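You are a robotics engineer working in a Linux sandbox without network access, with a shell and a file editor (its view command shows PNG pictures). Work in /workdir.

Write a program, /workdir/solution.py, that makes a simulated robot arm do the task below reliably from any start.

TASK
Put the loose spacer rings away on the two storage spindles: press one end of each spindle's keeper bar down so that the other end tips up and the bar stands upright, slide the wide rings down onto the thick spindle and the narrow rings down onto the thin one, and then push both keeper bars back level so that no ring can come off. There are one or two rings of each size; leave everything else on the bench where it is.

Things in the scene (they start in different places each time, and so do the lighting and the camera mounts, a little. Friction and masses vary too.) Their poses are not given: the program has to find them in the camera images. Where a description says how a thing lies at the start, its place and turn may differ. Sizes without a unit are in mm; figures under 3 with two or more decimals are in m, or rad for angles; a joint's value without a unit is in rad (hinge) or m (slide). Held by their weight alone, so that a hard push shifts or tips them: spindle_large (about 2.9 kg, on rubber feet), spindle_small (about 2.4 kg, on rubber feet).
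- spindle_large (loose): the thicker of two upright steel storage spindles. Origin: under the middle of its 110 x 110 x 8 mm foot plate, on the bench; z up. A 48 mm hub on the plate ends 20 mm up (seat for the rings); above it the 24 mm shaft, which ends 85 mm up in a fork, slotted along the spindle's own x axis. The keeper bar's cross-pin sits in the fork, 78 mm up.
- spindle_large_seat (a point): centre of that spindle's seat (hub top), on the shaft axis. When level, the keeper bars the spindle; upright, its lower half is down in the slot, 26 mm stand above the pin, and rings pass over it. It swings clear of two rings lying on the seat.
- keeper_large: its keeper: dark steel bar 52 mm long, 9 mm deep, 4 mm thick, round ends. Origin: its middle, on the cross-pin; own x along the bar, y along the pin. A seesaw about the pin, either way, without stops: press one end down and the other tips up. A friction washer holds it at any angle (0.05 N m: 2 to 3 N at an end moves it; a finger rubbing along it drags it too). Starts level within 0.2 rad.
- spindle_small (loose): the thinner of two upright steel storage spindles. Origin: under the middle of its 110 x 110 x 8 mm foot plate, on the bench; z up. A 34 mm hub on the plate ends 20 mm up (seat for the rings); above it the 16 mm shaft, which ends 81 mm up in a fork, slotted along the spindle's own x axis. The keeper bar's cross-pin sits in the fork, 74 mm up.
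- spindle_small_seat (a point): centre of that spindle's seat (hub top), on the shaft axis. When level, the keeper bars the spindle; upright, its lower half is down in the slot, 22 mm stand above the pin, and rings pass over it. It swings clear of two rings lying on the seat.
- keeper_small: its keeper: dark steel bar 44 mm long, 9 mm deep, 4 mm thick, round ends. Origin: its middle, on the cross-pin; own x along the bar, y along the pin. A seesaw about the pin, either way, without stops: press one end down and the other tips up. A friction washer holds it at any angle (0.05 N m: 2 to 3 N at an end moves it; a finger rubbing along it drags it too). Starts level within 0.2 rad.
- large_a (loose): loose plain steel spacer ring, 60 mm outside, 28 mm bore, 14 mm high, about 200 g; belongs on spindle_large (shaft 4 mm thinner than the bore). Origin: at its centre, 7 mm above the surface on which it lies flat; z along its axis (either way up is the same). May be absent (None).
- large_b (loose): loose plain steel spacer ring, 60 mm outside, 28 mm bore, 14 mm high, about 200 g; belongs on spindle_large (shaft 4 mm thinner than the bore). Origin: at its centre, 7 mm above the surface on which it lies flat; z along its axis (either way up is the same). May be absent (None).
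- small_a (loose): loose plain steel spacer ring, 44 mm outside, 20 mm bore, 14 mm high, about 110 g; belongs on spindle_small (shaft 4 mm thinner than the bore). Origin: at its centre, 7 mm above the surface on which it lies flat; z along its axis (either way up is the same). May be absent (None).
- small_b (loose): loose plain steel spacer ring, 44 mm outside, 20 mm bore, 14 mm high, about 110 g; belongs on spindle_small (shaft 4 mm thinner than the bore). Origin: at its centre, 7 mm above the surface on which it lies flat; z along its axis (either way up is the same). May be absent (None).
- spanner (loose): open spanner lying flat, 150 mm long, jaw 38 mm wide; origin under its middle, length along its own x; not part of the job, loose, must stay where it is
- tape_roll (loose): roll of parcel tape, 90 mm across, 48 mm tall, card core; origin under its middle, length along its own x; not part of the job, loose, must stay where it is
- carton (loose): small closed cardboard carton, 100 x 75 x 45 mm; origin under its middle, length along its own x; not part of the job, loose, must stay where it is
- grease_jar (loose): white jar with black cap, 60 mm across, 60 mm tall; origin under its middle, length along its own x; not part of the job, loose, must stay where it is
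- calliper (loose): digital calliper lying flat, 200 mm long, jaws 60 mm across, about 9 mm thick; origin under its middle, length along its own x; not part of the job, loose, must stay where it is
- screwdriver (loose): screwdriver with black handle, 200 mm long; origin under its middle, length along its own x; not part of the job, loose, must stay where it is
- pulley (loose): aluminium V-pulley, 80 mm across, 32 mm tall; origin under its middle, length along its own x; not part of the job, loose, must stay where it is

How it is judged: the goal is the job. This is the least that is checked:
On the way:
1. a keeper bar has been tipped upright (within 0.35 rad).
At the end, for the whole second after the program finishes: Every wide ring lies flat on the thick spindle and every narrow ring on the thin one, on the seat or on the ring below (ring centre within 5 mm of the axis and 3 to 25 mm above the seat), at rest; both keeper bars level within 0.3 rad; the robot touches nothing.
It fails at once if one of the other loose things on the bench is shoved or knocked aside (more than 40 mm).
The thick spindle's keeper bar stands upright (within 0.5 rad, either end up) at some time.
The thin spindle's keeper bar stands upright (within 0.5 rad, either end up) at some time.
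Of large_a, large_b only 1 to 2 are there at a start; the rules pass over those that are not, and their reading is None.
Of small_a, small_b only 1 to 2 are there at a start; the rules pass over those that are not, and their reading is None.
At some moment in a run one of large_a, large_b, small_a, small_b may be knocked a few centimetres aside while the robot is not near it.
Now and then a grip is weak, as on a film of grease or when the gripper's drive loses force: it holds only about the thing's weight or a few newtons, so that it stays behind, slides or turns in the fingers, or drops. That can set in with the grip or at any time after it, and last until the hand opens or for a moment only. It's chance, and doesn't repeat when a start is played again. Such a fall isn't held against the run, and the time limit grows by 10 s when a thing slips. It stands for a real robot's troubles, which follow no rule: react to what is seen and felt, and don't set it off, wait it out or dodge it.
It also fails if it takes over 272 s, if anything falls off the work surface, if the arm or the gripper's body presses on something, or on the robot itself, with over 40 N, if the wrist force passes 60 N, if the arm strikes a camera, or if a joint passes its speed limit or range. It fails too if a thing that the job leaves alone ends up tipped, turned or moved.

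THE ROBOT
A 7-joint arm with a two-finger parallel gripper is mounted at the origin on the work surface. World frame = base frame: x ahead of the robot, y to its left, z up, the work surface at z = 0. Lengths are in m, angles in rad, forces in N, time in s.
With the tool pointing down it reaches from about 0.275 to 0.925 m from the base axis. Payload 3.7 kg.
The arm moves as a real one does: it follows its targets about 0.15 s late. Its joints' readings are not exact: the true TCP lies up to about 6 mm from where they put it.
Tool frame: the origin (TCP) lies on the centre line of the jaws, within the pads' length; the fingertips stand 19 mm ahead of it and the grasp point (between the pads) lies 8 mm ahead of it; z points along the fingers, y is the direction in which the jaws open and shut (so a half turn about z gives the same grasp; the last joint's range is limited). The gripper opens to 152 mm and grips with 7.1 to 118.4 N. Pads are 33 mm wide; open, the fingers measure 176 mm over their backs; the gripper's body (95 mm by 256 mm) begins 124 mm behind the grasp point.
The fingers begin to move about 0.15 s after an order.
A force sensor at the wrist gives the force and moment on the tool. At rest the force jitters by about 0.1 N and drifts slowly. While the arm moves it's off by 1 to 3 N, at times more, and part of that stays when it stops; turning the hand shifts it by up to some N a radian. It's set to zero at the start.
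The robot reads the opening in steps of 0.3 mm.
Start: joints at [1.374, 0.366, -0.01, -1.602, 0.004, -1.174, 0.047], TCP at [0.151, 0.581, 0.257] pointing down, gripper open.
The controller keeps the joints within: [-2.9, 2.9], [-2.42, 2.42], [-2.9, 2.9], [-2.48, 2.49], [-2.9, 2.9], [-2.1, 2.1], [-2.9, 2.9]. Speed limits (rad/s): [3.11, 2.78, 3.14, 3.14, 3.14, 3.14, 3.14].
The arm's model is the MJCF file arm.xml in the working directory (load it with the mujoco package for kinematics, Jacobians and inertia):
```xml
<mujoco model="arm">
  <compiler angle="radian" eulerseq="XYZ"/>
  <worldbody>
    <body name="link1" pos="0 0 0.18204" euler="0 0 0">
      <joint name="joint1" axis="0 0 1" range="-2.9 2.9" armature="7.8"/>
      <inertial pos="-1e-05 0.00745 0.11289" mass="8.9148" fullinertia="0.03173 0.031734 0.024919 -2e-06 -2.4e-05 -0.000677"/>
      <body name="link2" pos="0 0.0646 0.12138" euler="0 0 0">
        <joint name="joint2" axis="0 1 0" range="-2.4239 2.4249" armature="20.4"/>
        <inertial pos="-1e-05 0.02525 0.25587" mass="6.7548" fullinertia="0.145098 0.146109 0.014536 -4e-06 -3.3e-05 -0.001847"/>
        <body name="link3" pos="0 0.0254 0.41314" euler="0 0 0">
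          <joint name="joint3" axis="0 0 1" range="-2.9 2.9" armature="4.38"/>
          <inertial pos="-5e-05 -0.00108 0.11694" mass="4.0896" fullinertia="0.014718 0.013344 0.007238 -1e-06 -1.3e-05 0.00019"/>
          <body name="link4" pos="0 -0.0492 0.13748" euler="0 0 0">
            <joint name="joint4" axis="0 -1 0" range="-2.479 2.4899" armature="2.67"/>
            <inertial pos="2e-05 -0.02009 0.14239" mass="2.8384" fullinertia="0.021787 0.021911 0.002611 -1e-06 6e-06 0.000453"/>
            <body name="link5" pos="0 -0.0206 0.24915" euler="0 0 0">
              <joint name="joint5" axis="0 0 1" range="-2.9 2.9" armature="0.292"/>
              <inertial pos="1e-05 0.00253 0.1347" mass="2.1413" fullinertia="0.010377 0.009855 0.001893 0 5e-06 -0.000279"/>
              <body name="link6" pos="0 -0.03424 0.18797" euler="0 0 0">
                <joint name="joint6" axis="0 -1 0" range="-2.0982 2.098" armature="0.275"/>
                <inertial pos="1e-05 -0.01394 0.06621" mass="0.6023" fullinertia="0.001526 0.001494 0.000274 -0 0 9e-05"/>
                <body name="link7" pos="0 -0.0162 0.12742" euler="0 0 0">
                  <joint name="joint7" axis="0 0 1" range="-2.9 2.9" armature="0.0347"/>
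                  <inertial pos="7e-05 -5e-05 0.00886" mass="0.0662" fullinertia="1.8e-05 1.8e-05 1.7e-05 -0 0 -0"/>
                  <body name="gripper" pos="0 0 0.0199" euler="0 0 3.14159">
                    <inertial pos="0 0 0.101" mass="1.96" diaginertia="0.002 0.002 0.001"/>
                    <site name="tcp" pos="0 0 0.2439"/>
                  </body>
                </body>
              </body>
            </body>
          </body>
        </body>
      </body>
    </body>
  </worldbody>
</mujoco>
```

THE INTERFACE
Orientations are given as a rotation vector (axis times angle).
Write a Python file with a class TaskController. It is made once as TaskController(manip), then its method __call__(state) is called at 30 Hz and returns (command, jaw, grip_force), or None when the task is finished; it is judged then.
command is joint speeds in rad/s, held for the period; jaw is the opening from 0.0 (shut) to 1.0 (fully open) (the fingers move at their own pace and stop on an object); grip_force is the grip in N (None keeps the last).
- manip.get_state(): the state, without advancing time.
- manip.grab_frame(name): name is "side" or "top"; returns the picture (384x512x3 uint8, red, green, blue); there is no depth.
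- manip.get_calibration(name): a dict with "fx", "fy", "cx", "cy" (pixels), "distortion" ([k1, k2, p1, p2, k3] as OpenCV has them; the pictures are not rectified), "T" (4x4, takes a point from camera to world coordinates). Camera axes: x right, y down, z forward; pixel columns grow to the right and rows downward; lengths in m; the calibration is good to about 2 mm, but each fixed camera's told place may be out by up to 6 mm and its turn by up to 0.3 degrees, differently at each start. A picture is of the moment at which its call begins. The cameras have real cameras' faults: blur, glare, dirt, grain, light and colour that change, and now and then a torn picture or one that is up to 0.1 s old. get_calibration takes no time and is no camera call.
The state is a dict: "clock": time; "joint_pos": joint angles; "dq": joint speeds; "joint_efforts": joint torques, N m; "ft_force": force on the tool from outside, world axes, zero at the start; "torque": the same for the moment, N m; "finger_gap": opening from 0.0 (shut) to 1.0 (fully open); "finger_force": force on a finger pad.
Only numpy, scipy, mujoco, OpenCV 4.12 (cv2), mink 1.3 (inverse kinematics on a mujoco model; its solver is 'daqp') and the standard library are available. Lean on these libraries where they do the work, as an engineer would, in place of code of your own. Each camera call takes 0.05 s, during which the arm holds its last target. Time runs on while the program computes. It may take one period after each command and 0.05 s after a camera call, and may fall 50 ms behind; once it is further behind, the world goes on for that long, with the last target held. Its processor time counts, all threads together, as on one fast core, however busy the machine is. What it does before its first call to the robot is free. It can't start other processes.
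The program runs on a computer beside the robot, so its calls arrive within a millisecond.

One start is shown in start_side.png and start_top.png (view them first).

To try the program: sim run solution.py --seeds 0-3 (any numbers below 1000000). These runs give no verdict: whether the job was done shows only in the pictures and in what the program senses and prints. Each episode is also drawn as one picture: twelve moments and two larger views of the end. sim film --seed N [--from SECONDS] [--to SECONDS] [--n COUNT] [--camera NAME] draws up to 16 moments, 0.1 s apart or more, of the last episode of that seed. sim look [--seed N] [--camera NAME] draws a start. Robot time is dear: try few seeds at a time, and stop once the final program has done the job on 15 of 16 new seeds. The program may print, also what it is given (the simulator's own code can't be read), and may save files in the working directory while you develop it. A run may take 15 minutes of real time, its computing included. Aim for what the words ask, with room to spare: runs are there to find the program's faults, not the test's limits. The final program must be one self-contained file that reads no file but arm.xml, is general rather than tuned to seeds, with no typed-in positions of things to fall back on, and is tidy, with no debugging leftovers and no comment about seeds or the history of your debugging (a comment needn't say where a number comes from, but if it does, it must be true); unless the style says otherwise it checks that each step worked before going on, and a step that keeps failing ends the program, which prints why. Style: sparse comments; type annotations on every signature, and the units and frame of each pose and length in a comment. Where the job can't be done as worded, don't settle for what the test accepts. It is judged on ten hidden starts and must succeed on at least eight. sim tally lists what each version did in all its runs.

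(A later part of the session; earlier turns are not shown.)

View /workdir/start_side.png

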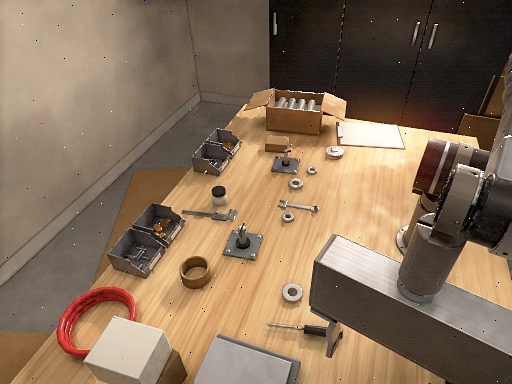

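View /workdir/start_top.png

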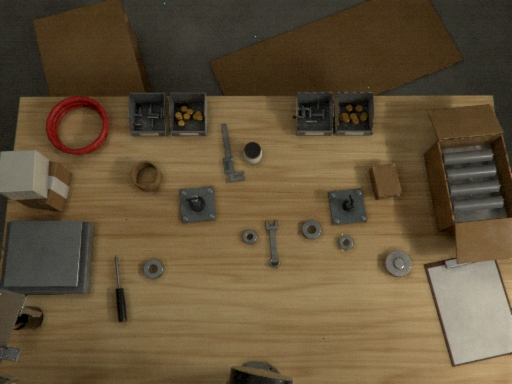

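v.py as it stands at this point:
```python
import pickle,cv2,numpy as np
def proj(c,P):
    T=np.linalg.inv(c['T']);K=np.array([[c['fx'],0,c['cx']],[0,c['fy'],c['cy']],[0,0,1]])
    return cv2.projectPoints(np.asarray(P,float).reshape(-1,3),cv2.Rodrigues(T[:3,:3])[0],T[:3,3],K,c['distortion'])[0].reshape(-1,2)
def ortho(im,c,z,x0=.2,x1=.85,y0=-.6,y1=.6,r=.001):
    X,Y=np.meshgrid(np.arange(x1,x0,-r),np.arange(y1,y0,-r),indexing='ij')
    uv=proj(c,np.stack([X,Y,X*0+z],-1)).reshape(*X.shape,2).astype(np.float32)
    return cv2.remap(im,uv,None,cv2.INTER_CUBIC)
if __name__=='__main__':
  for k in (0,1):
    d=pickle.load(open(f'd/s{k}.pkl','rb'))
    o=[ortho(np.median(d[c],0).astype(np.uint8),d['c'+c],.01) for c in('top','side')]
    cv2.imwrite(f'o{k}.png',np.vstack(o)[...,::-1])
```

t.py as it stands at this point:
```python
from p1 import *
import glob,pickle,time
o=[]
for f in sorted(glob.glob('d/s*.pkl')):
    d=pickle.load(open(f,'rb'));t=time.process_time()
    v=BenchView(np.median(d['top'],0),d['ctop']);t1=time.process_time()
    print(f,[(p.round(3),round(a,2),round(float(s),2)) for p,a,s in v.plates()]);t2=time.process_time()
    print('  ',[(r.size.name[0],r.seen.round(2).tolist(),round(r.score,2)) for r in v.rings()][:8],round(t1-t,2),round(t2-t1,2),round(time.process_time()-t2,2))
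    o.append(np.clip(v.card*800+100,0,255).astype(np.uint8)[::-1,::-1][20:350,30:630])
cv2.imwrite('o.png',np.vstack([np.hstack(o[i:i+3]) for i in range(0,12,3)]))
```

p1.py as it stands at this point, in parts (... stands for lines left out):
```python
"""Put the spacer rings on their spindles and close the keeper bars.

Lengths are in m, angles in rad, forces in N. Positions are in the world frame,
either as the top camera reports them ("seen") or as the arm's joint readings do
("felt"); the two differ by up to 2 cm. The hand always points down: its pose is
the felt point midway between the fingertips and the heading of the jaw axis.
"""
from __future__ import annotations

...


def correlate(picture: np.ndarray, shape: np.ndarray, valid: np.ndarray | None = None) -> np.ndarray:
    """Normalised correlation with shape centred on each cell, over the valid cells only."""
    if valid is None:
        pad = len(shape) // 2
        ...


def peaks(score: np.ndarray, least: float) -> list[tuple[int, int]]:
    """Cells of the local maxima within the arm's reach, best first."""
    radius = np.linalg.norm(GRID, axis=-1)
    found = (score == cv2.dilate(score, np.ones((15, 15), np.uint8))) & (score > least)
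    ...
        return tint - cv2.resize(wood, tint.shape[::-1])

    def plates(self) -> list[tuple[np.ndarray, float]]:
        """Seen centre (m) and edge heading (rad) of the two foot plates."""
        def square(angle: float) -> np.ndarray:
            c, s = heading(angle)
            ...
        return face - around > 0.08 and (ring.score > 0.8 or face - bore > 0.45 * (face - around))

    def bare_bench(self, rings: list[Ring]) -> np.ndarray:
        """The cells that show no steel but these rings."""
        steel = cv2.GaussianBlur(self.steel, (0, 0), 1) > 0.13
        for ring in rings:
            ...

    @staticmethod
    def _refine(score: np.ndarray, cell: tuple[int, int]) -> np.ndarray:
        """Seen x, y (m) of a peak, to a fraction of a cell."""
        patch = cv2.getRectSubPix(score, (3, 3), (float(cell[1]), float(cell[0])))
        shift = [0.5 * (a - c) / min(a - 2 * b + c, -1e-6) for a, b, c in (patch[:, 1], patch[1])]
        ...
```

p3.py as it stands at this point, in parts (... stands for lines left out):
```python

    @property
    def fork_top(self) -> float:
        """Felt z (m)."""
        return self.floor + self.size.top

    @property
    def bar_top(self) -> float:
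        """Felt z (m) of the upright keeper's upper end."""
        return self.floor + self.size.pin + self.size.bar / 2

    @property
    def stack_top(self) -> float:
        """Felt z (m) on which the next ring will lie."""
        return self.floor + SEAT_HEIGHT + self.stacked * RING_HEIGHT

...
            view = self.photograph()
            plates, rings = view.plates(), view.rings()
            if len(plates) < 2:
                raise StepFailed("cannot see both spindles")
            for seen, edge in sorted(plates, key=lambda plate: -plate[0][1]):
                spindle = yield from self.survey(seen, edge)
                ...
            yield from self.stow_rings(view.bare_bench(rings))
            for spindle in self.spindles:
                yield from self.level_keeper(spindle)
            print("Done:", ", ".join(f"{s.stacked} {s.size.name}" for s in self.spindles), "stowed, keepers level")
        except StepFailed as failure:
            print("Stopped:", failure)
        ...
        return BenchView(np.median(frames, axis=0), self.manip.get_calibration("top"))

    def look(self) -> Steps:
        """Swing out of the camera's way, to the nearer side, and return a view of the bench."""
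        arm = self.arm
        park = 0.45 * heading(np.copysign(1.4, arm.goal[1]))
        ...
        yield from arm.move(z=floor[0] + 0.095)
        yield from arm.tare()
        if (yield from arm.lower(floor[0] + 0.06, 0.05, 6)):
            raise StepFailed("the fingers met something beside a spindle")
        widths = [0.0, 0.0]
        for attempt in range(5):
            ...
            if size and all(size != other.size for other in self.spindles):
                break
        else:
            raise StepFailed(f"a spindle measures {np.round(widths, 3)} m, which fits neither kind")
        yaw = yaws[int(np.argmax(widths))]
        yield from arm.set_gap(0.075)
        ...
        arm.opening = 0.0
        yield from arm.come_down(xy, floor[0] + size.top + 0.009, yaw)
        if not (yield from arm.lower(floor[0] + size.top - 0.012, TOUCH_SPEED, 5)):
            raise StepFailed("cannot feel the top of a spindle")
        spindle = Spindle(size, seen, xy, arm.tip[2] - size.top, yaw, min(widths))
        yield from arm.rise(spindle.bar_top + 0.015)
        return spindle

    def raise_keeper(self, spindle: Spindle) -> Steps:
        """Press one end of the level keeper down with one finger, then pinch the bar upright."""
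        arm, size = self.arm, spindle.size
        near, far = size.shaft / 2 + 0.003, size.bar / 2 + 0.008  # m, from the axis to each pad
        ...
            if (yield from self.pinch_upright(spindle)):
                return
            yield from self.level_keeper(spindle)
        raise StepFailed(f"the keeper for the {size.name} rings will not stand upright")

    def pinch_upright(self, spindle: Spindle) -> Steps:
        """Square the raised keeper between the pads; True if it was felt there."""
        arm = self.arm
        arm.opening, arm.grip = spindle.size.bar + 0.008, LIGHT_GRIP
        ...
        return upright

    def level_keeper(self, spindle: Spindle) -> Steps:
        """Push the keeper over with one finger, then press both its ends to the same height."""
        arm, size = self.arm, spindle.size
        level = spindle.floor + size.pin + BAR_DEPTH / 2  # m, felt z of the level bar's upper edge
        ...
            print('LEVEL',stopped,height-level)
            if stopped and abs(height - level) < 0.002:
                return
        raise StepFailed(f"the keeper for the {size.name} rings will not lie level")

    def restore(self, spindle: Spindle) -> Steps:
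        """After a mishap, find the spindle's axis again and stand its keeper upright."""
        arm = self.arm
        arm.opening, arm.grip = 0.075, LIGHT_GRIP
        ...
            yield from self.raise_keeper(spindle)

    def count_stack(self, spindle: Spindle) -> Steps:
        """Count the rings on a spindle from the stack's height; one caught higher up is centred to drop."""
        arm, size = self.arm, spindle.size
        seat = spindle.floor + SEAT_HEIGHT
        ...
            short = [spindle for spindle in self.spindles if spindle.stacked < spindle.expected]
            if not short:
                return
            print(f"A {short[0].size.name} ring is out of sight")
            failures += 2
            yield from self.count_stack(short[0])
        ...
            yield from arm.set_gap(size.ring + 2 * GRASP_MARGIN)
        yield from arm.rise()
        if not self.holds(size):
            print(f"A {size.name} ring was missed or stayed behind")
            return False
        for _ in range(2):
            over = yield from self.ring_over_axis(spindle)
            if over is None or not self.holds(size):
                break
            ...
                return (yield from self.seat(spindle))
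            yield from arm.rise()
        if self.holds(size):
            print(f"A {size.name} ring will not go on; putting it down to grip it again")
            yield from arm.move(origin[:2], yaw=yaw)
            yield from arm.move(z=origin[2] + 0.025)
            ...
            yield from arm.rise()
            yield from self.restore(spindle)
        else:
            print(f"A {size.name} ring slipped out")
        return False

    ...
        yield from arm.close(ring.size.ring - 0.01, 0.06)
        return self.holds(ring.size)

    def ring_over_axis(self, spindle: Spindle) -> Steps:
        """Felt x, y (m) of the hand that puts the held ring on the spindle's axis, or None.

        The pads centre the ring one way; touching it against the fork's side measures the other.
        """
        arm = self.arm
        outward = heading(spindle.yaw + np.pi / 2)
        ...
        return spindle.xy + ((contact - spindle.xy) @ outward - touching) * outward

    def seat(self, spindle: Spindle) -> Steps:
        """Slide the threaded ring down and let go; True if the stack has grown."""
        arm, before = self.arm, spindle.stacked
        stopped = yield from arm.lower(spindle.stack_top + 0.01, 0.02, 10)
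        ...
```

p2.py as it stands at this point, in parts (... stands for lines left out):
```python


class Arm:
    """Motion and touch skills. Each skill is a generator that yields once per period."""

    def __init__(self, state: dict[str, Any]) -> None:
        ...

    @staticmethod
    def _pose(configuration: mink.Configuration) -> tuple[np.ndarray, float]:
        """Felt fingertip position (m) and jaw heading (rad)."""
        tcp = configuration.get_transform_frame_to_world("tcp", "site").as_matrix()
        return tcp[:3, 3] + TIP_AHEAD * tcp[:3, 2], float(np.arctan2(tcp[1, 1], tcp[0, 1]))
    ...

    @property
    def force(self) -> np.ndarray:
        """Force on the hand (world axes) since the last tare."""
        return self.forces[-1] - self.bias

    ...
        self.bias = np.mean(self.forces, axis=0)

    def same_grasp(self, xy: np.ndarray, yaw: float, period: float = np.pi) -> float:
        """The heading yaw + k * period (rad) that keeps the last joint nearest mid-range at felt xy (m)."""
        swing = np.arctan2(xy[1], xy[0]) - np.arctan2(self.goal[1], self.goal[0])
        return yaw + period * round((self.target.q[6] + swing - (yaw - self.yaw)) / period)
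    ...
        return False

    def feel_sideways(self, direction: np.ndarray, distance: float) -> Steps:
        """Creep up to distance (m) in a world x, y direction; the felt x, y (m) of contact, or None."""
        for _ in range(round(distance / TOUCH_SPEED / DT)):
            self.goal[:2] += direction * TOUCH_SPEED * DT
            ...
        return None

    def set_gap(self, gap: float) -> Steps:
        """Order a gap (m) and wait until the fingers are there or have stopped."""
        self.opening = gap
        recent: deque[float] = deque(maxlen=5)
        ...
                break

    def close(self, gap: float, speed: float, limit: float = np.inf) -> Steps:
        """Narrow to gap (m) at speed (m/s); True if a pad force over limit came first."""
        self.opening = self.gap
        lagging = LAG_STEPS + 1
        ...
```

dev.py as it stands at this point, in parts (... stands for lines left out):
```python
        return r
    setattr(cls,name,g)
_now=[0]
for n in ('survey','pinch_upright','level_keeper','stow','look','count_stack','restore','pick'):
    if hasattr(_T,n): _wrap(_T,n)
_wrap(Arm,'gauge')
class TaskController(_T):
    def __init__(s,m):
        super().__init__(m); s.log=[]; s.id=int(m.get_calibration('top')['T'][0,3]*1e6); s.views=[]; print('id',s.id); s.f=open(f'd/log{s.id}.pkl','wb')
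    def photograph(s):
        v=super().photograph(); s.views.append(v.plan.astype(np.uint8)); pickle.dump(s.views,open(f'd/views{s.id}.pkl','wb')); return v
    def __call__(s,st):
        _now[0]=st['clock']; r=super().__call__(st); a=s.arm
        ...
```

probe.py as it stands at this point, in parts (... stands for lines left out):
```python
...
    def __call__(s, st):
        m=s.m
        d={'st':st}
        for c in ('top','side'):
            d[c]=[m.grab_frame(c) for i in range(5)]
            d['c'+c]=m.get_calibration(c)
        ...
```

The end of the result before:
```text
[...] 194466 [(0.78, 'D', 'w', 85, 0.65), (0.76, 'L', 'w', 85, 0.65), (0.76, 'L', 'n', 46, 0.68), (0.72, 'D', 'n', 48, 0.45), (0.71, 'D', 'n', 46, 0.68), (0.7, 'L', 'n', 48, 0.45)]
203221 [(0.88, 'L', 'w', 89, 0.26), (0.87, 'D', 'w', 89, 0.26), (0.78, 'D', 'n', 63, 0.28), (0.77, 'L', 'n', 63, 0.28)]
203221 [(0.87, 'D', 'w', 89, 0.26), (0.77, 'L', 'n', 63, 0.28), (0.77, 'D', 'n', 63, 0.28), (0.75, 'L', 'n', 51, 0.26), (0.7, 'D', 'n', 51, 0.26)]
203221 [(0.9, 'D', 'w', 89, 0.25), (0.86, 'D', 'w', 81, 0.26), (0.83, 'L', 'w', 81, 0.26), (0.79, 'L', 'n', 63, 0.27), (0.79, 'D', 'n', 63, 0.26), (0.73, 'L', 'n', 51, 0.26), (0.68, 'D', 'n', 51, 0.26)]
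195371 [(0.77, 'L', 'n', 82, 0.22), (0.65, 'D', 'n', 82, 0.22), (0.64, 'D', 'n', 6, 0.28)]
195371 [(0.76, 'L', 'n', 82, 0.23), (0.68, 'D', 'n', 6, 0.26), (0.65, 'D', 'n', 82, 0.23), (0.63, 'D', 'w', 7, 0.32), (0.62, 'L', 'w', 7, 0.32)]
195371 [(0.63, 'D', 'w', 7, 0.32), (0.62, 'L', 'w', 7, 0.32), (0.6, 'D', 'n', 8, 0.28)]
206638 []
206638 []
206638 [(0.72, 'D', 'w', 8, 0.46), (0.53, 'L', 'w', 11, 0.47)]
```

```bash
cd /workdir; cat > solution.py <<'E'
"""Put the spacer rings on their spindles and close the keeper bars.

Lengths are in m, angles in rad, forces in N. Positions are in the world frame,
either as the top camera reports them ("seen") or as the arm's joint readings do
("felt"); the two may differ by up to 2 cm. The hand always points down: its pose
is the felt point midway between the fingertips and the heading of the jaw axis.
"""
from __future__ import annotations

from collections import deque
from dataclasses import dataclass
from typing import Any, Generator

import cv2
import mink
import mujoco
import numpy as np
from scipy import ndimage

DT = 1 / 30  # s
LAG_STEPS = 5  # periods by which the arm and fingers trail their orders
STROKE = 0.152  # m, full jaw opening
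TIP_AHEAD = 0.019  # m, fingertips beyond the TCP
FINGER_THICKNESS = 0.012  # m
PAD_WIDTH = 0.033  # m
REACH = (0.28, 0.88)  # m from the base axis

RING_HEIGHT = 0.014  # m
PLATE_SIDE = 0.110  # m
PLATE_HEIGHT = 0.008  # m
SEAT_HEIGHT = 0.020  # m above the bench
BAR_DEPTH = 0.009  # m

LIGHT_GRIP, RING_GRIP = 7.1, 18.0  # N
GRASP_MARGIN = 0.009  # m, between each open pad and a ring
GRASP_HEIGHT = 0.003  # m, fingertips above a ring's underside
TRAVEL_HEIGHT = 0.145  # m, felt z of the fingertips
TOUCH_SPEED = 0.009  # m/s, keeps a hard contact well inside the wrist's limit
MAX_FAILURES = 8

CELL = 0.002  # m, cell of the plan view
GRID = np.stack(np.meshgrid(np.arange(0.15, 0.90, CELL), np.arange(-0.66, 0.66, CELL),
                            indexing="ij"), axis=-1)  # m, seen x, y of each cell

Steps = Generator[None, None, Any]


class StepFailed(Exception):
    pass


@dataclass(frozen=True)
class Size:
    name: str
    ring: float  # m, outside diameter
    bore: float  # m
    shaft: float  # m, diameter
    bar: float  # m, keeper length
    top: float  # m, fork top above the bench
    pin: float  # m, cross-pin above the bench


SIZES = (Size("wide", 0.060, 0.028, 0.024, 0.052, 0.085, 0.078),
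         Size("narrow", 0.044, 0.020, 0.016, 0.044, 0.081, 0.074))


@dataclass
class Ring:
    size: Size
    seen: np.ndarray  # m, seen x, y of the centre
    score: float


@dataclass
class Spindle:
    size: Size
    seen: np.ndarray  # m, seen x, y of the axis
    xy: np.ndarray  # m, felt x, y of the axis
    floor: float  # m, felt z of the bench under it
    yaw: float  # rad, world heading of the keeper bar
    fork: float  # m, width of the fork across the keeper
    stacked: int = 0
    expected: int = 1

    @property
    def fork_top(self) -> float:
        """Felt z (m)."""
        return self.floor + self.size.top

    @property
    def bar_top(self) -> float:
        """Felt z (m) of the upright keeper's upper end."""
        return self.floor + self.size.pin + self.size.bar / 2

    @property
    def stack_top(self) -> float:
        """Felt z (m) on which the next ring will lie."""
        return self.floor + SEAT_HEIGHT + self.stacked * RING_HEIGHT


def heading(angle: float) -> np.ndarray:
    return np.array([np.cos(angle), np.sin(angle)])


def distance_from(seen: np.ndarray) -> np.ndarray:
    """Each plan cell's distance (m) from seen x, y (m)."""
    return np.hypot(GRID[..., 0] - seen[0], GRID[..., 1] - seen[1])


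def fine_grid(half: float) -> tuple[np.ndarray, np.ndarray]:
    """Offsets x, y (m) up to half (m) from a cell's centre, four to a cell."""
    count = 4 * (2 * round(half / CELL) + 1)
    axis = (np.arange(count) - (count - 1) / 2) * CELL / 4
    return np.meshgrid(axis, axis, indexing="ij")


def soften(fine: np.ndarray) -> np.ndarray:
    coarse = cv2.resize(fine.astype(np.float32), None, fx=0.25, fy=0.25, interpolation=cv2.INTER_AREA)
    return cv2.GaussianBlur(coarse, (0, 0), 0.9)


def plate_template(angle: float) -> np.ndarray:
    """A foot plate with its edge at world heading angle (rad)."""
    (x, y), (c, s) = fine_grid(0.084), heading(angle)
    return soften(np.maximum(abs(c * x + s * y), abs(c * y - s * x)) < PLATE_SIDE / 2)


def ring_template(size: Size, swell: float, margin: float) -> np.ndarray:
    """A ring thickened by swell (m) inside and out, with margin (m) of background round it."""
    radius = np.hypot(*fine_grid(size.ring / 2 + margin))
    return soften((radius < size.ring / 2 + swell) & (radius > size.bore / 2 - swell))


def correlate(picture: np.ndarray, shape: np.ndarray, valid: np.ndarray | None = None) -> np.ndarray:
    """Normalised correlation with shape centred on each cell, over the valid cells only."""
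    if valid is None:
        pad = len(shape) // 2
        padded = cv2.copyMakeBorder(picture, pad, pad, pad, pad, cv2.BORDER_REPLICATE)
        return cv2.matchTemplate(padded, shape, cv2.TM_CCOEFF_NORMED)
    weight, box = valid.astype(np.float32), np.ones_like(shape)
    count, sum_p, sum_pp, sum_s, sum_ss, sum_ps = (
        cv2.filter2D(weight * picture ** power, -1, kernel) for power, kernel in
        ((0, box), (1, box), (2, box), (0, shape), (0, shape ** 2), (1, shape)))
    count = np.maximum(count, 1)
    spread = np.maximum(sum_pp - sum_p ** 2 / count, 1e-3 * count) * np.maximum(sum_ss - sum_s ** 2 / count, 1)
    return (sum_ps - sum_p * sum_s / count) / np.sqrt(spread) * (sum_s > 0.55 * shape.sum())


def peaks(score: np.ndarray, least: float) -> list[tuple[int, int]]:
    """Cells of the local maxima within the arm's reach, best first."""
    radius = distance_from(np.zeros(2))
    found = (score == cv2.dilate(score, np.ones((15, 15), np.uint8))) & (score > least)
    found &= (radius > REACH[0]) & (radius < REACH[1])
    return sorted(map(tuple, np.argwhere(found)), key=lambda cell: -score[cell])


def vertex(before: float, peak: float, after: float) -> float:
    """Where the parabola through three samples peaks, in sample steps from the middle one."""
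    return float(np.clip(0.5 * (before - after) / min(before - 2 * peak + after, -1e-6), -1, 1))


def peak_position(score: np.ndarray, cell: tuple[int, int]) -> np.ndarray:
    """Seen x, y (m) of a peak, to a fraction of a cell."""
    patch = cv2.getRectSubPix(score, (3, 3), (float(cell[1]), float(cell[0])))
    return GRID[cell] + CELL * np.array([vertex(*patch[:, 1]), vertex(*patch[1])])


class BenchView:
    """The top camera's picture, resampled as a plan of the bench at half a ring's height."""

    def __init__(self, picture: np.ndarray, calibration: dict[str, Any]) -> None:
        self.camera = np.asarray(calibration["T"])[:3, 3]  # m, world
        lens = np.array([[calibration["fx"], 0, calibration["cx"]],
                         [0, calibration["fy"], calibration["cy"]], [0, 0, 1]])
        cell_to_world = np.array([[0, CELL, GRID[0, 0, 0]], [CELL, 0, GRID[0, 0, 1]],
                                  [0, 0, RING_HEIGHT / 2], [0, 0, 1]])
        cell_to_camera = np.linalg.inv(calibration["T"])[:3] @ cell_to_world
        maps = cv2.initUndistortRectifyMap(lens, np.asarray(calibration["distortion"], float),
                                           np.linalg.inv(cell_to_camera), np.eye(3),
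                                           GRID.shape[1::-1], cv2.CV_32FC1)
        plan = cv2.remap(picture.astype(np.float32), *maps, cv2.INTER_LINEAR, borderMode=cv2.BORDER_REPLICATE)
        red, green, blue = cv2.split(np.log(plan + 8))
        self.light = blue
        self.steel = self._above_wood(blue - 0.7 * red - 0.3 * green)
        self.card = self._above_wood(red - green)

    @staticmethod
    def _above_wood(tint: np.ndarray) -> np.ndarray:
        coarse = cv2.resize(tint, None, fx=1 / 6, fy=1 / 6, interpolation=cv2.INTER_AREA)
        return tint - cv2.resize(ndimage.median_filter(coarse, size=21), tint.shape[::-1])

    def plates(self) -> list[tuple[np.ndarray, float]]:
        """Seen centre (m) and edge heading (rad) of the two foot plates."""
        angles = np.radians(np.arange(0, 90, 6))
        scores = np.stack([correlate(self.steel, plate_template(angle)) for angle in angles])
        found = []
        for cell in peaks(scores.max(axis=0) * (self.steel > 0.04), 0.7)[:2]:
            match = scores[:, cell[0], cell[1]]
            best = int(match.argmax())
            shift = vertex(*match.take([best - 1, best, best + 1], mode="wrap"))
            found.append((peak_position(scores[best], cell), angles[best] + shift * angles[1]))
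        return found

    def rings(self, bare: np.ndarray | None = None) -> list[Ring]:
        """Rings that show against the wood, best match first; only the bare cells are used."""
        candidates = []
        for size in SIZES:
            score = correlate(self.steel, ring_template(size, 0.001, 0.006), bare)
            candidates += [Ring(size, peak_position(score, cell), float(score[cell])) for cell in peaks(score, 0.72)]
        found: list[Ring] = []
        for ring in sorted(candidates, key=lambda ring: -ring.score):
            if all(np.linalg.norm(ring.seen - other.seen) > 0.03 for other in found) and self._is_ring(ring):
                found.append(ring)
        return found

    def _is_ring(self, ring: Ring) -> bool:
        """A poor match passes only if wood shows through the bore."""
        radius, inner, outer = distance_from(ring.seen), ring.size.bore / 2, ring.size.ring / 2
        bore, face, around = (np.percentile(self.steel[(radius >= low) & (radius < high)], 30) for low, high in
                              ((0, 0.6 * inner), (inner + 0.003, outer - 0.003), (outer + 0.004, outer + 0.01)))
        return face - around > 0.06 and ring.score + 0.3 * (face - bore) / (face - around) > 0.81

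    def fallen_ring(self, size: Size, first: BenchView, where: np.ndarray) -> Ring | None:
        """A ring that has come to lie on steel since the first view, centred in the cells marked by where."""
        change = self.light - first.light
        change -= cv2.GaussianBlur(change, (0, 0), 15)
        shape = ring_template(size, -0.001, 0.002)
        score = (correlate(self.light, shape) + correlate(change, shape)) / 2
        changed = cv2.blur(change ** 2, shape.shape) > 0.07 ** 2
        cells = peaks(score * (where & changed), 0.55)
        return Ring(size, peak_position(score, cells[0]), float(score[cells[0]])) if cells else None

    def raised(self, seen: np.ndarray, height: float) -> np.ndarray:
        """Seen x, y (m) corrected for a ring that lies height (m) above the bench."""
        return seen + (self.camera[:2] - seen) * height / self.camera[2]

    def bare_bench(self, rings: list[Ring]) -> np.ndarray:
        """The cells that show no steel but these rings."""
        steel = cv2.GaussianBlur(self.steel, (0, 0), 1) > 0.13
        for ring in rings:
            steel &= distance_from(ring.seen) > ring.size.ring / 2 + 0.008
        return ~ndimage.binary_dilation(steel)

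    def _room(self, ring: Ring) -> np.ndarray:
        """Each cell's distance (m) from the nearest thing other than this ring."""
        steel, card = (cv2.GaussianBlur(tint, (0, 0), 1) for tint in (self.steel, self.card))
        taken = ((abs(steel) > 0.13) | (card > 0.06)) & (distance_from(ring.seen) > ring.size.ring / 2 + 0.009)
        return ndimage.distance_transform_edt(~ndimage.binary_opening(taken, np.ones((3, 3)))) * CELL

    def grasp_heading(self, ring: Ring) -> float:
        """The world jaw heading (rad) that leaves the fingers most room beside the ring."""
        room = self._room(ring)
        along = ring.size.ring / 2 + GRASP_MARGIN + np.linspace(0, FINGER_THICKNESS, 3)
        along, across = np.meshgrid(np.append(along, -along), np.linspace(-0.5, 0.5, 7) * PAD_WIDTH)

        def merit(angle: float) -> float:
            points = ring.seen + np.outer(along, heading(angle)) + np.outer(across, heading(angle + np.pi / 2))
            free = np.minimum(ndimage.map_coordinates(room, ((points - GRID[0, 0]) / CELL).T, order=1), 0.03)
            # Other things being equal, the long gripper body stays clear of the bench's ends.
            return free.min() + free.mean() + 0.004 * abs(np.cos(angle))

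        return max(np.radians(np.arange(0, 180, 5)), key=merit)

    def free_spot(self, ring: Ring) -> np.ndarray:
        """Seen x, y (m) of a place near this ring with room for it and the fingers."""
        radius = distance_from(np.zeros(2))
        merit = np.minimum(self._room(ring), 0.075) - 0.03 * distance_from(ring.seen)
        merit[(radius < REACH[0] + 0.08) | (radius > REACH[1] - 0.15) | (GRID[..., 0] < REACH[0])] = -np.inf
        return GRID[np.unravel_index(merit.argmax(), merit.shape)]


class Arm:
    """Motion and touch skills. Each skill is a generator that yields once per period."""

    def __init__(self, state: dict[str, Any]) -> None:
        model = mujoco.MjModel.from_xml_path("arm.xml")
        self.target = mink.Configuration(model, np.array(state["joint_pos"]))
        self.measured = mink.Configuration(model)
        self.task = mink.FrameTask("tcp", "site", position_cost=1.0, orientation_cost=1.0)
        self.posture = mink.PostureTask(model, cost=np.array([0, 0, 0.03, 0, 0, 0, 0]))
        self.posture.set_target(self.target.q)
        self.limits = [mink.ConfigurationLimit(model, min_distance_from_limits=0.04),
                       mink.VelocityLimit(model, {f"joint{i}": 2.3 for i in range(1, 8)})]
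        self.forces: deque[np.ndarray] = deque(maxlen=4)
        self.bias = np.zeros(3)
        self.sense(state)
        self.goal, self.yaw = self._pose(self.target)  # m, felt; rad
        self.trim = np.zeros(3)  # m, world axes, added to the goal against the servo's standing error
        self.opening = STROKE  # m
        self.grip = LIGHT_GRIP

    @staticmethod
    def _pose(configuration: mink.Configuration) -> tuple[np.ndarray, float]:
        """Felt fingertip position (m) and jaw heading (rad)."""
        tcp = configuration.get_transform_frame_to_world("tcp", "site").as_matrix()
        return tcp[:3, 3] + TIP_AHEAD * tcp[:3, 2], float(np.arctan2(tcp[1, 1], tcp[0, 1]))

    def sense(self, state: dict[str, Any]) -> None:
        self.measured.update(np.array(state["joint_pos"]))
        self.tip = self._pose(self.measured)[0]  # m, felt
        self.gap = state["finger_gap"] * STROKE  # m
        self.pad_force = state["finger_force"]
        self.forces.append(np.array(state["ft_force"]))

    @property
    def force(self) -> np.ndarray:
        """Force on the hand (world axes) since the last tare."""
        return self.forces[-1] - self.bias

    def command(self) -> tuple[np.ndarray, float, float]:
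        c, s = heading(self.yaw)
        turn = mink.SO3.from_matrix(np.array([[-s, c, 0], [c, s, 0], [0, 0, -1.0]]))
        tcp = self.goal + self.trim + [0, 0, TIP_AHEAD]  # m, felt
        self.task.set_target(mink.SE3.from_rotation_and_translation(turn, tcp))
        speeds = mink.solve_ik(self.target, [self.task, self.posture], DT, "daqp", 1e-6, limits=self.limits)
        self.target.integrate_inplace(speeds, DT)
        return speeds, float(np.clip(self.opening / STROKE, 0, 1)), self.grip

    def wait(self, seconds: float) -> Steps:
        for _ in range(round(seconds / DT)):
            yield

    def tare(self) -> Steps:
        yield from self.wait(0.45)
        self.bias = np.mean(self.forces, axis=0)

    def same_grasp(self, xy: np.ndarray, yaw: float, period: float = np.pi) -> float:
        """The heading yaw + k * period (rad) that keeps the last joint nearest mid-range at felt xy (m)."""
        swing = np.arctan2(xy[1], xy[0]) - np.arctan2(self.goal[1], self.goal[0])
        return yaw + period * round((self.target.q[6] + swing - (yaw - self.yaw)) / period)

    def move(self, xy: np.ndarray | None = None, z: float | None = None, yaw: float | None = None) -> Steps:
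        """Move smoothly to felt xy, z (m) and yaw (rad), swinging round the base."""
        xy = self.goal[:2] if xy is None else xy
        start = np.array([np.hypot(*self.goal[:2]), np.arctan2(self.goal[1], self.goal[0]), self.goal[2], self.yaw])
        end = np.array([np.hypot(*xy), np.arctan2(xy[1], xy[0]),
                        start[2] if z is None else z, start[3] if yaw is None else yaw])
        change = end - start
        length = np.linalg.norm(change[:3] * [1, (start[0] + end[0]) / 2, 1])  # m
        seconds = max(length / 0.32, np.sqrt(length / 0.2), abs(change[1]) / 0.9,
                      abs(change[1] - change[3]) / 1.3, 0.2)
        for share in np.linspace(0, 1, round(seconds / DT) + 1)[1:]:
            radius, azimuth, height, self.yaw = start + change * (1 - np.cos(np.pi * share)) / 2
            self.goal = np.append(radius * heading(azimuth), height)
            self.trim *= 0.9
            yield

    def rise(self, z: float = TRAVEL_HEIGHT) -> Steps:
        """Go straight up to felt z (m); the slow start lessens the sideways pull of joint friction."""
        if z > self.goal[2] + 0.015:
            for _ in range(12):
                self.goal[2] += 0.025 * DT
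                yield
        yield from self.move(z=z)

    def come_down(self, xy: np.ndarray, z: float, yaw: float | None = None) -> Steps:
        """Arrive at felt xy, z (m) and yaw (rad) from above and one side, and tare.

        The joints stick on short reversals, so the last move is long and always in one direction.
        """
        aside = 0.012 * heading(np.arctan2(xy[1], xy[0]) + np.pi / 2)  # m, world axes
        yield from self.move(xy + aside, max(z + 0.03, self.goal[2]), yaw)
        yield from self.move(xy, z)
        yield from self.tare()

    def lower(self, z: float, speed: float, limit: float, gap: float | None = None) -> Steps:
        """Descend to felt z (m) at speed (m/s), changing to gap (m) evenly on the way.

        True if a force over limit stopped the hand first.
        """
        steps = max(1, round((self.goal[2] - z) / speed / DT))
        start = np.array([self.goal[2], self.opening])
        end = np.array([z, self.opening if gap is None else gap])
        for step in range(1, steps + 1 + LAG_STEPS):
            self.goal[2], self.opening = start + (end - start) * min(step / steps, 1)
            self.trim[:2] = np.clip(self.trim + 1.2 * DT * (self.goal - self.tip), -0.0015, 0.0015)[:2]
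            yield
            if np.linalg.norm(self.force) > limit:
                self.goal[2] = self.tip[2] + 0.002
                return True
        return False

    def feel_sideways(self, direction: np.ndarray, distance: float) -> Steps:
        """Creep up to distance (m) in a world x, y direction; the felt x, y (m) of contact, or None."""
        for _ in range(round(distance / TOUCH_SPEED / DT)):
            self.goal[:2] += direction * TOUCH_SPEED * DT
            yield
            if -self.force[:2] @ direction > 3:
                self.goal[:2] = self.tip[:2] - 0.003 * direction
                return self.tip[:2]
        return None

    def set_gap(self, gap: float) -> Steps:
        """Order a gap (m) and wait until the fingers are there or have stopped."""
        self.opening = gap
        recent: deque[float] = deque(maxlen=5)
        for step in range(90):
            yield
            recent.append(self.gap)
            if abs(self.gap - gap) < 0.0015 or (step > 2 * LAG_STEPS and np.ptp(recent) < 0.0004):
                break

    def close(self, gap: float, speed: float, limit: float = np.inf) -> Steps:
        """Narrow to gap (m) at speed (m/s); True if a pad force over limit came first."""
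        self.opening = self.gap
        for _ in range(round(max(self.gap - gap, 0) / speed / DT) + LAG_STEPS + 2):
            self.opening = max(gap, self.opening - speed * DT)
            yield
            if self.pad_force > limit:
                return True
        return False

    def gauge(self) -> Steps:
        """Touch both sides of the standing thing between the open fingers.

        Returns its felt middle x, y and its width along the jaw axis (m), or None if it isn't found.
        """
        axis, step = heading(self.yaw), 0.010  # world axes; m
        faces: dict[int, float] = {}  # m along the axis, by side
        for _ in range(4):
            yield from self.tare()
            if not (yield from self.close(0.006, 0.035, limit=0.6)):
                return None
            centre, gap = self.tip[:2], self.gap
            self.opening = gap + 2 * step + 0.008
            # The wrist shows which finger touched a little later than the pad does.
            yield from self.wait(3 * DT)
            side = 1 if (np.mean(self.forces, axis=0) - self.bias)[:2] @ axis > 0 else -1
            faces[side] = centre @ axis + side * gap / 2
            if len(faces) == 2:
                return centre + axis * ((faces[1] + faces[-1]) / 2 - centre @ axis), faces[1] - faces[-1]
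            yield from self.wait(0.2)
            yield from self.move(self.goal[:2] + side * step * axis)
        return None


class TaskController:
    def __init__(self, manip: Any) -> None:
        self.manip = manip
        self.arm = Arm(manip.get_state())
        self.spindles: list[Spindle] = []
        self.steps = self.job()

    def __call__(self, state: dict[str, Any]) -> tuple[np.ndarray, float, float] | None:
        self.arm.sense(state)
        try:
            next(self.steps)
        except StopIteration:
            return None
        return self.arm.command()

    def job(self) -> Steps:
        try:
            first = self.photograph()
            plates, rings = first.plates(), first.rings()
            if len(plates) < 2:
                raise StepFailed("cannot see both spindles")
            for seen, edge in sorted(plates, key=lambda plate: -plate[0][1]):
                spindle = yield from self.survey(seen, edge)
                spindle.expected = int(np.clip(sum(ring.size == spindle.size for ring in rings), 1, 2))
                self.spindles.append(spindle)
                yield from self.raise_keeper(spindle)
            yield from self.stow_rings(first, first.bare_bench(rings))
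            for spindle in self.spindles:
                yield from self.level_keeper(spindle)
            print("Done:", " and ".join(f"{s.stacked} {s.size.name}" for s in self.spindles), "stowed, keepers level")
        except StepFailed as failure:
            print("Stopped:", failure)
        yield from self.arm.rise()
        yield from self.arm.wait(0.4)

    def photograph(self) -> BenchView:
        frames = [self.manip.grab_frame("top") for _ in range(5)]
        return BenchView(np.median(frames, axis=0), self.manip.get_calibration("top"))

    def look(self) -> Steps:
        """Swing out of the camera's way, to the nearer side, and return a view of the bench."""
        arm = self.arm
        park = 0.45 * heading(np.copysign(1.4, arm.goal[1]))  # m, felt x, y
        yield from arm.move(park, 0.22, arm.same_grasp(park, 0.0))
        yield from arm.wait(0.3)
        return self.photograph()

    def felt(self, seen: np.ndarray) -> tuple[np.ndarray, float]:
        """Felt x, y and bench z (m) at seen x, y (m), corrected by the spindles surveyed so far."""
        if not self.spindles:
            return seen, 0.0
        error = np.average([np.append(s.xy - s.seen, s.floor) for s in self.spindles], axis=0,
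                           weights=[1 / (np.sum((s.seen - seen) ** 2) + 1e-3) for s in self.spindles])
        return seen + error[:2], error[2]

    def survey(self, seen: np.ndarray, edge: float) -> Steps:
        """Find by touch a spindle's size, axis, height and keeper heading, and return the Spindle.

        seen is its plate's centre (m) and edge the world heading of a plate edge (rad).
        """
        arm = self.arm
        xy, floor = self.felt(seen)
        yaw = arm.same_grasp(xy, edge, np.pi / 2)
        yaws = (yaw, arm.same_grasp(xy, yaw + np.pi / 2))
        arm.opening = 0.09
        yield from arm.move(xy, TRAVEL_HEIGHT, yaw)
        yield from arm.move(z=floor + 0.095)
        yield from arm.tare()
        if (yield from arm.lower(floor + 0.062, 0.04, 6)):
            raise StepFailed("the fingers met something beside a spindle")
        widths = [0.0, 0.0]  # m, along each of the two headings
        for attempt in range(5):
            which = attempt % 2
            if attempt:
                yield from arm.set_gap(0.09)
                yield from arm.move(xy, yaw=yaws[which])
            xy, widths[which] = (yield from arm.gauge()) or (xy, 0.0)
            size = next((s for s in SIZES if 0.6 < min(widths) / s.shaft < 1.05
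                         and abs(max(widths) - s.bar) < 0.0035), None)
            if size and all(size != other.size for other in self.spindles):
                break
        else:
            raise StepFailed(f"a spindle measures {np.round(widths, 3)} m, which fits neither kind")
        yaw = yaws[int(np.argmax(widths))]
        yield from arm.set_gap(0.075)
        yield from arm.move(xy, floor + size.top + 0.03)
        arm.opening = 0.0
        yield from arm.come_down(xy, floor + size.top + 0.009, yaw)
        if not (yield from arm.lower(floor + size.top - 0.012, TOUCH_SPEED, 5)):
            raise StepFailed("cannot feel the top of a spindle")
        spindle = Spindle(size, seen, xy, arm.tip[2] - size.top, yaw, min(widths))
        yield from arm.rise(spindle.bar_top + 0.015)
        return spindle

    def raise_keeper(self, spindle: Spindle) -> Steps:
        """Press one end of the level keeper down with one finger, then pinch the bar upright."""
        arm, size = self.arm, spindle.size
        near, far = size.shaft / 2 + 0.003, size.bar / 2 + 0.008  # m, from the axis to each pad
        inward = near - spindle.fork / 2 - 0.002  # m
        pin = spindle.floor + size.pin  # m, felt z
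        for side in (1, -1, 1):
            arm.opening, arm.grip = near + far, LIGHT_GRIP
            yield from arm.come_down(spindle.xy + side * heading(spindle.yaw) * (near - far) / 2,
                                     spindle.fork_top + 0.014, spindle.yaw)
            # The pad closes in as it sinks, so that its friction helps the end into the slot.
            if not (yield from arm.lower(pin - 0.005, 0.02, 14)):
                yield from arm.lower(pin - size.bar / 2 + 0.004, 0.02, 14, gap=near + far - 2 * inward)
            yield from arm.set_gap(near + far + 0.016)
            yield from arm.rise(spindle.bar_top + 0.01)
            if (yield from self.pinch_upright(spindle)):
                return
            yield from self.level_keeper(spindle)
        raise StepFailed(f"the keeper for the {size.name} rings will not stand upright")

    def pinch_upright(self, spindle: Spindle) -> Steps:
        """Square the raised keeper between the pads; True if it was felt there."""
        arm = self.arm
        arm.opening, arm.grip = spindle.size.bar + 0.008, LIGHT_GRIP
        yield from arm.come_down(spindle.xy, spindle.fork_top + 0.004, spindle.yaw)
        yield from arm.set_gap(0.032)
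        yield from arm.close(0.004, 0.04, limit=6.5)
        upright = abs(arm.gap - BAR_DEPTH) < 0.0035
        yield from arm.set_gap(0.04)
        yield from arm.rise()
        return upright

    def level_keeper(self, spindle: Spindle) -> Steps:
        """Push the keeper over with one finger, then press both its ends to the same height."""
        arm, size = self.arm, spindle.size
        level = spindle.floor + size.pin + BAR_DEPTH / 2  # m, felt z of the level bar's upper edge
        for side in (1, -1, 1):
            arm.opening, arm.grip = size.bar + 0.06, LIGHT_GRIP
            yield from arm.come_down(spindle.xy + side * (size.bar / 2 + 0.006) * heading(spindle.yaw),
                                     spindle.bar_top + 0.006, spindle.yaw)
            yield from arm.lower(spindle.fork_top + 0.003, 0.03, 10)
            yield from arm.close(0.016, 0.08)
            yield from arm.rise(spindle.bar_top + 0.01)
            arm.opening = spindle.fork + 0.008
            yield from arm.come_down(spindle.xy, level + 0.016)
            # The fingers spread as they sink, so that their friction helps the high end outward.
            stopped = yield from arm.lower(level - 0.005, TOUCH_SPEED, 14, gap=size.shaft + 0.014)
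            height = arm.tip[2]
            yield from arm.rise()
            if stopped and abs(height - level) < 0.0017:
                return
        raise StepFailed(f"the keeper for the {size.name} rings will not lie level")

    def restore(self, spindle: Spindle) -> Steps:
        """After a mishap, find the spindle's axis again and stand its keeper upright."""
        arm = self.arm
        arm.opening, arm.grip = 0.07, LIGHT_GRIP
        yield from arm.come_down(spindle.xy, spindle.bar_top + 0.008, spindle.yaw)
        if not (yield from arm.lower(spindle.floor + 0.062, 0.025, 6)):
            for yaw in (spindle.yaw, arm.same_grasp(spindle.xy, spindle.yaw + np.pi / 2)):
                yield from arm.move(spindle.xy, yaw=yaw)
                xy, _ = (yield from arm.gauge()) or (spindle.xy, 0.0)
                spindle.seen, spindle.xy = spindle.seen + xy - spindle.xy, xy
                yield from arm.set_gap(0.07)
        yield from arm.rise(spindle.bar_top + 0.01)
        if not (yield from self.pinch_upright(spindle)):
            yield from self.level_keeper(spindle)
            yield from self.raise_keeper(spindle)

    def count_stack(self, spindle: Spindle) -> Steps:
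        """Count the rings on a spindle from the stack's height; one caught higher up is centred to drop."""
        arm, size = self.arm, spindle.size
        seat = spindle.floor + SEAT_HEIGHT  # m, felt z
        for _ in range(2):
            arm.opening, arm.grip = size.shaft + 0.012, LIGHT_GRIP
            yield from arm.come_down(spindle.xy, spindle.bar_top + 0.018, spindle.yaw)
            if not (yield from arm.lower(spindle.stack_top + RING_HEIGHT + 0.005, 0.018, 6)):
                yield from arm.lower(seat - 0.004, TOUCH_SPEED, 6)
            height = arm.tip[2]
            count = round((height - seat) / RING_HEIGHT)
            if count <= 2 and abs(height - seat - count * RING_HEIGHT) < 0.003:
                spindle.stacked = count
                yield from arm.rise()
                return
            yield from arm.rise(height + 0.016)
            if height > spindle.stack_top + RING_HEIGHT:
                yield from arm.set_gap(size.ring + 0.036)
                yield from arm.lower(height - 0.016, 0.025, 6)
                for yaw in (spindle.yaw, arm.same_grasp(spindle.xy, spindle.yaw + np.pi / 2)):
                    yield from arm.move(yaw=yaw)
                    yield from arm.close(size.ring, 0.06)
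                    yield from arm.set_gap(size.ring + 0.036)
            yield from arm.rise()

    def stow_rings(self, first: BenchView, bare: np.ndarray) -> Steps:
        """Stow rings one by one, looking afresh each time; bare marks the cells free of other steel."""
        by_size = {spindle.size: spindle for spindle in self.spindles}
        on_steel = ndimage.binary_dilation(~bare, iterations=10)
        for spindle in self.spindles:
            on_steel &= distance_from(spindle.seen) > spindle.size.ring / 2 + spindle.size.shaft / 2
        failures = 0
        while failures < MAX_FAILURES:
            view = yield from self.look()
            rings = [ring for ring in view.rings(bare) if by_size[ring.size].stacked < 2]
            short = [s for s in self.spindles
                     if s.stacked + sum(ring.size == s.size for ring in rings) < s.expected]
            fallen = view.fallen_ring(short[0].size, first, on_steel) if short else None
            if fallen and all(np.linalg.norm(fallen.seen - ring.seen) > 0.03 for ring in rings):
                rings = [fallen]
            if rings:
                ring = rings[failures % len(rings)]
                failures += not (yield from self.stow(ring, by_size[ring.size], view, bare))
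            elif short:
                print(f"A {short[0].size.name} ring is out of sight")
                failures += 2
                yield from self.count_stack(short[0])
            else:
                return
        raise StepFailed("a ring is still loose or lost after repeated tries")

    def stow(self, ring: Ring, spindle: Spindle, view: BenchView, bare: np.ndarray) -> Steps:
        """Take one ring to its spindle; True if it ends up on the stack."""
        arm, size = self.arm, ring.size
        spot = view.free_spot(ring)
        askew = bare[distance_from(ring.seen) < size.ring / 2 - 0.004].mean() < 0.98
        yield from self.pick(size, *self.plan_grasp(ring, view))
        if askew and self.holds(size):
            floor = yield from self.put_down(size, spot)
            yield from arm.lower(floor + GRASP_HEIGHT, TOUCH_SPEED, 4)
            yield from self.grip_and_lift(size)
        if not self.holds(size):
            print(f"A {size.name} ring was missed or stayed behind")
            return False
        for _ in range(2):
            over = yield from self.ring_over_axis(spindle)
            if over is None or not self.holds(size):
                break
            yield from arm.come_down(over, spindle.bar_top + 0.01, spindle.yaw)
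            blocked = self.holds(size) and (yield from arm.lower(spindle.floor + 0.044, 0.02, 6))
            if not (blocked and self.holds(size)):
                return (yield from self.seat(spindle))
            yield from arm.rise()
        if self.holds(size):
            print(f"A {size.name} ring will not go on; putting it down to grip it again")
            yield from self.put_down(size, spot)
            yield from arm.rise()
            yield from self.restore(spindle)
        else:
            print(f"A {size.name} ring slipped out")
        return False

    def holds(self, size: Size) -> bool:
        return abs(self.arm.gap - size.ring) < 0.004

    def plan_grasp(self, ring: Ring, view: BenchView) -> tuple[np.ndarray, float, float]:
        """The ring's felt x, y (m), the felt z of what it lies on (m) and the jaw heading (rad)."""
        for spindle in self.spindles:
            seen = view.raised(ring.seen, PLATE_HEIGHT + RING_HEIGHT / 2)
            offset = seen - spindle.seen  # m, world axes
            if max(abs(offset @ heading(spindle.yaw + turn)) for turn in (0, np.pi / 2)) < PLATE_SIDE / 2 + 0.012:
                xy, floor = self.felt(seen)
                return xy, floor + PLATE_HEIGHT, np.arctan2(offset[1], offset[0]) + np.pi / 2
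        return *self.felt(ring.seen), view.grasp_heading(ring)

    def pick(self, size: Size, xy: np.ndarray, floor: float, yaw: float) -> Steps:
        """Lift the ring that lies at felt xy on felt z floor (m), with jaw heading yaw (rad)."""
        arm = self.arm
        arm.opening, arm.grip = size.ring + 2 * GRASP_MARGIN, RING_GRIP
        yield from arm.move(xy, 0.18, arm.same_grasp(xy, yaw))
        yield from arm.move(z=floor + RING_HEIGHT + 0.006)
        yield from arm.tare()
        if (yield from arm.lower(floor + GRASP_HEIGHT, TOUCH_SPEED, 4)):
            touched = arm.tip[2]
            if touched > floor + RING_HEIGHT - 0.003:
                yield from arm.rise()
                return
            yield from arm.rise(touched + 0.02)
            yield from arm.tare()
            yield from arm.lower(touched + 0.0015, TOUCH_SPEED, 4)
        yield from self.grip_and_lift(size)

    def grip_and_lift(self, size: Size) -> Steps:
        arm = self.arm
        yield from arm.close(size.ring - 0.01, 0.06)
        if not self.holds(size):
            yield from arm.set_gap(size.ring + 2 * GRASP_MARGIN)
        yield from arm.rise()

    def put_down(self, size: Size, seen: np.ndarray) -> Steps:
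        """Lay the held ring on the bench at seen x, y (m); returns the bench's felt z there (m)."""
        arm = self.arm
        xy, floor = self.felt(seen)
        yield from arm.move(xy, yaw=arm.same_grasp(xy, arm.yaw))
        yield from arm.move(z=floor + 0.022)
        yield from arm.tare()
        yield from arm.lower(floor + GRASP_HEIGHT, TOUCH_SPEED, 8)
        yield from arm.set_gap(size.ring + 2 * GRASP_MARGIN)
        yield from arm.tare()
        return floor

    def ring_over_axis(self, spindle: Spindle) -> Steps:
        """Felt x, y (m) of the hand that puts the held ring on the spindle's axis, or None.

        The pads centre the ring one way; touching it against the fork's side measures the other.
        """
        arm = self.arm
        outward = heading(spindle.yaw + np.pi / 2)
        if outward @ (arm.goal[:2] - spindle.xy) < 0:
            outward = -outward
        touching = (arm.gap + spindle.fork) / 2  # m, between the axes of ring and spindle
        yield from arm.move(spindle.xy + (touching + 0.012) * outward, yaw=spindle.yaw)
        if not self.holds(spindle.size):
            return None
        yield from arm.move(z=spindle.fork_top + 0.012)
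        yield from arm.tare()
        contact = None
        if not (yield from arm.lower(spindle.fork_top - 0.012, 0.03, 6)) and self.holds(spindle.size):
            yield from arm.tare()
            contact = yield from arm.feel_sideways(-outward, 0.026)
            yield from arm.move(arm.goal[:2] + 0.008 * outward)
        yield from arm.move(z=TRAVEL_HEIGHT)
        if contact is None:
            return None
        return spindle.xy + ((contact - spindle.xy) @ outward - touching) * outward

    def seat(self, spindle: Spindle) -> Steps:
        """Slide the threaded ring down and let go; True if the stack has grown."""
        arm, size, before = self.arm, spindle.size, spindle.stacked
        stopped = self.holds(size) and ((yield from arm.lower(spindle.stack_top + 0.01, 0.02, 10))
                                        or (yield from arm.lower(spindle.stack_top - 0.002, TOUCH_SPEED, 7)))
        seated = stopped and self.holds(size) and arm.tip[2] < spindle.stack_top + 0.009
        yield from arm.set_gap(size.ring + 0.022)
        yield from arm.rise()
        if seated:
            spindle.stacked += 1
        else:
            print(f"A {size.name} ring was not felt to seat; checking the stack")
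            yield from self.count_stack(spindle)
        if spindle.stacked < spindle.expected and not (yield from self.pinch_upright(spindle)):
            yield from self.restore(spindle)
        return spindle.stacked > before
E
cat > dev.py <<'E'


import pickle
np.set_printoptions(precision=4,suppress=True)
_T=TaskController
_now=[0]
def _wrap(cls,name,fmt=lambda s,a,r:r):
    f=getattr(cls,name)
    def g(self,*a,**k):
        r=yield from f(self,*a,**k)
        m=fmt(self,a,r)
        if m!='': print(f'[{_now[0]:.0f}] {name}',m)
        return r
    setattr(cls,name,g)
_wrap(_T,'survey',lambda s,a,r:(r.size.name,(r.xy-r.seen).round(4).tolist(),round(float(r.floor),4),round(float(r.fork),4)))
_wrap(_T,'pinch_upright',lambda s,a,r:'' if r else r)
for n in ('level_keeper','stow','restore','put_down'): _wrap(_T,n)
_wrap(_T,'count_stack',lambda s,a,r:a[0].stacked)
_wrap(_T,'ring_over_axis',lambda s,a,r:None if r is None else round(float(np.linalg.norm(r-a[0].xy))*1e3,1))
class TaskController(_T):
    def __init__(s,m):
        super().__init__(m); s.id=int(m.get_calibration('top')['T'][0,3]*1e6); s.views=[]; print('id',s.id); s.f=open(f'd/log{s.id}.pkl','wb')
    def photograph(s):
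        im=np.median([s.manip.grab_frame("top") for _ in range(5)],axis=0); c=s.manip.get_calibration("top")
        s.views.append((im.astype(np.uint8),c)); pickle.dump(s.views,open(f'd/views{s.id}.pkl','wb')); return BenchView(im,c)
    def __call__(s,st):
        _now[0]=st['clock']; r=super().__call__(st); a=s.arm
        g=s.steps; names=[]
        while g is not None:
            if g.__name__!='g': names.append(g.__name__)
            g=g.gi_yieldfrom
        pickle.dump(('/'.join(names[-2:]),st,a.goal.copy(),a.tip.copy(),a.opening,a.yaw,a.target.q.copy()),s.f); s.f.flush()
        return r
E
sed -i "s/for c in ('top','side')/for c in ('top',)/" probe.py; sim run probe.py --seeds 100-129 | grep -c ran
cat > t.py <<'E'
from solution import *
import glob,pickle,time
o=[]
for f in sorted(glob.glob('d/s*.pkl')):
    d=pickle.load(open(f,'rb'))
    v=BenchView(np.median(d['top'],0),d['ctop']);R=v.rings();P=v.plates()
    rej=max(correlate(v.steel,ring_template(z,.001,.006))[c] for z in SIZES for c in peaks(correlate(v.steel,ring_template(z,.001,.006)),.4) if all(np.linalg.norm(GRID[c]-r.seen)>.03 for r in R) and v.steel[c[0]-8:c[0]+8,c[1]-8:c[1]+8].std()>.02)
    print(f,len(P),[(r.size.name[0],round(r.score,2)) for r in R],len(v.rings(v.bare_bench(R))),round(float(rej),2))
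    from v import ortho
    im=ortho(np.median(d['top'],0).astype(np.uint8),d['ctop'],.007,x0=.28,x1=.8,y0=-.52,y1=.44,r=.002).copy()
    px=lambda p:(int(round((.44-p[1])/.002)),int(round((.8-p[0])/.002)))
    for p,a in P: cv2.circle(im,px(p),3,(255,0,255),-1)
    for r in R:
        a=v.grasp_heading(r);u=heading(a);w=heading(a+np.pi/2)
        for s in(1,-1):
            i=r.size.ring/2+.009
            cv2.polylines(im,[np.array([px(r.seen+s*u*x+w*y) for x,y in((i,-.0165),(i,.0165),(i+.012,.0165),(i+.012,-.0165))])],True,(255,0,0) if r.size.name=='wide' else (0,0,255))
    cv2.circle(im,px(v.free_spot(R[0])),28,(0,255,0))
    o.append(im)
o+=[o[0]*0]*(48-len(o))
for k in(0,1):cv2.imwrite(f'o{k}.png',np.vstack([np.hstack(o[i:i+4]) for i in range(24*k,24*k+24,4)])[...,::-1])
E
python t.py
```

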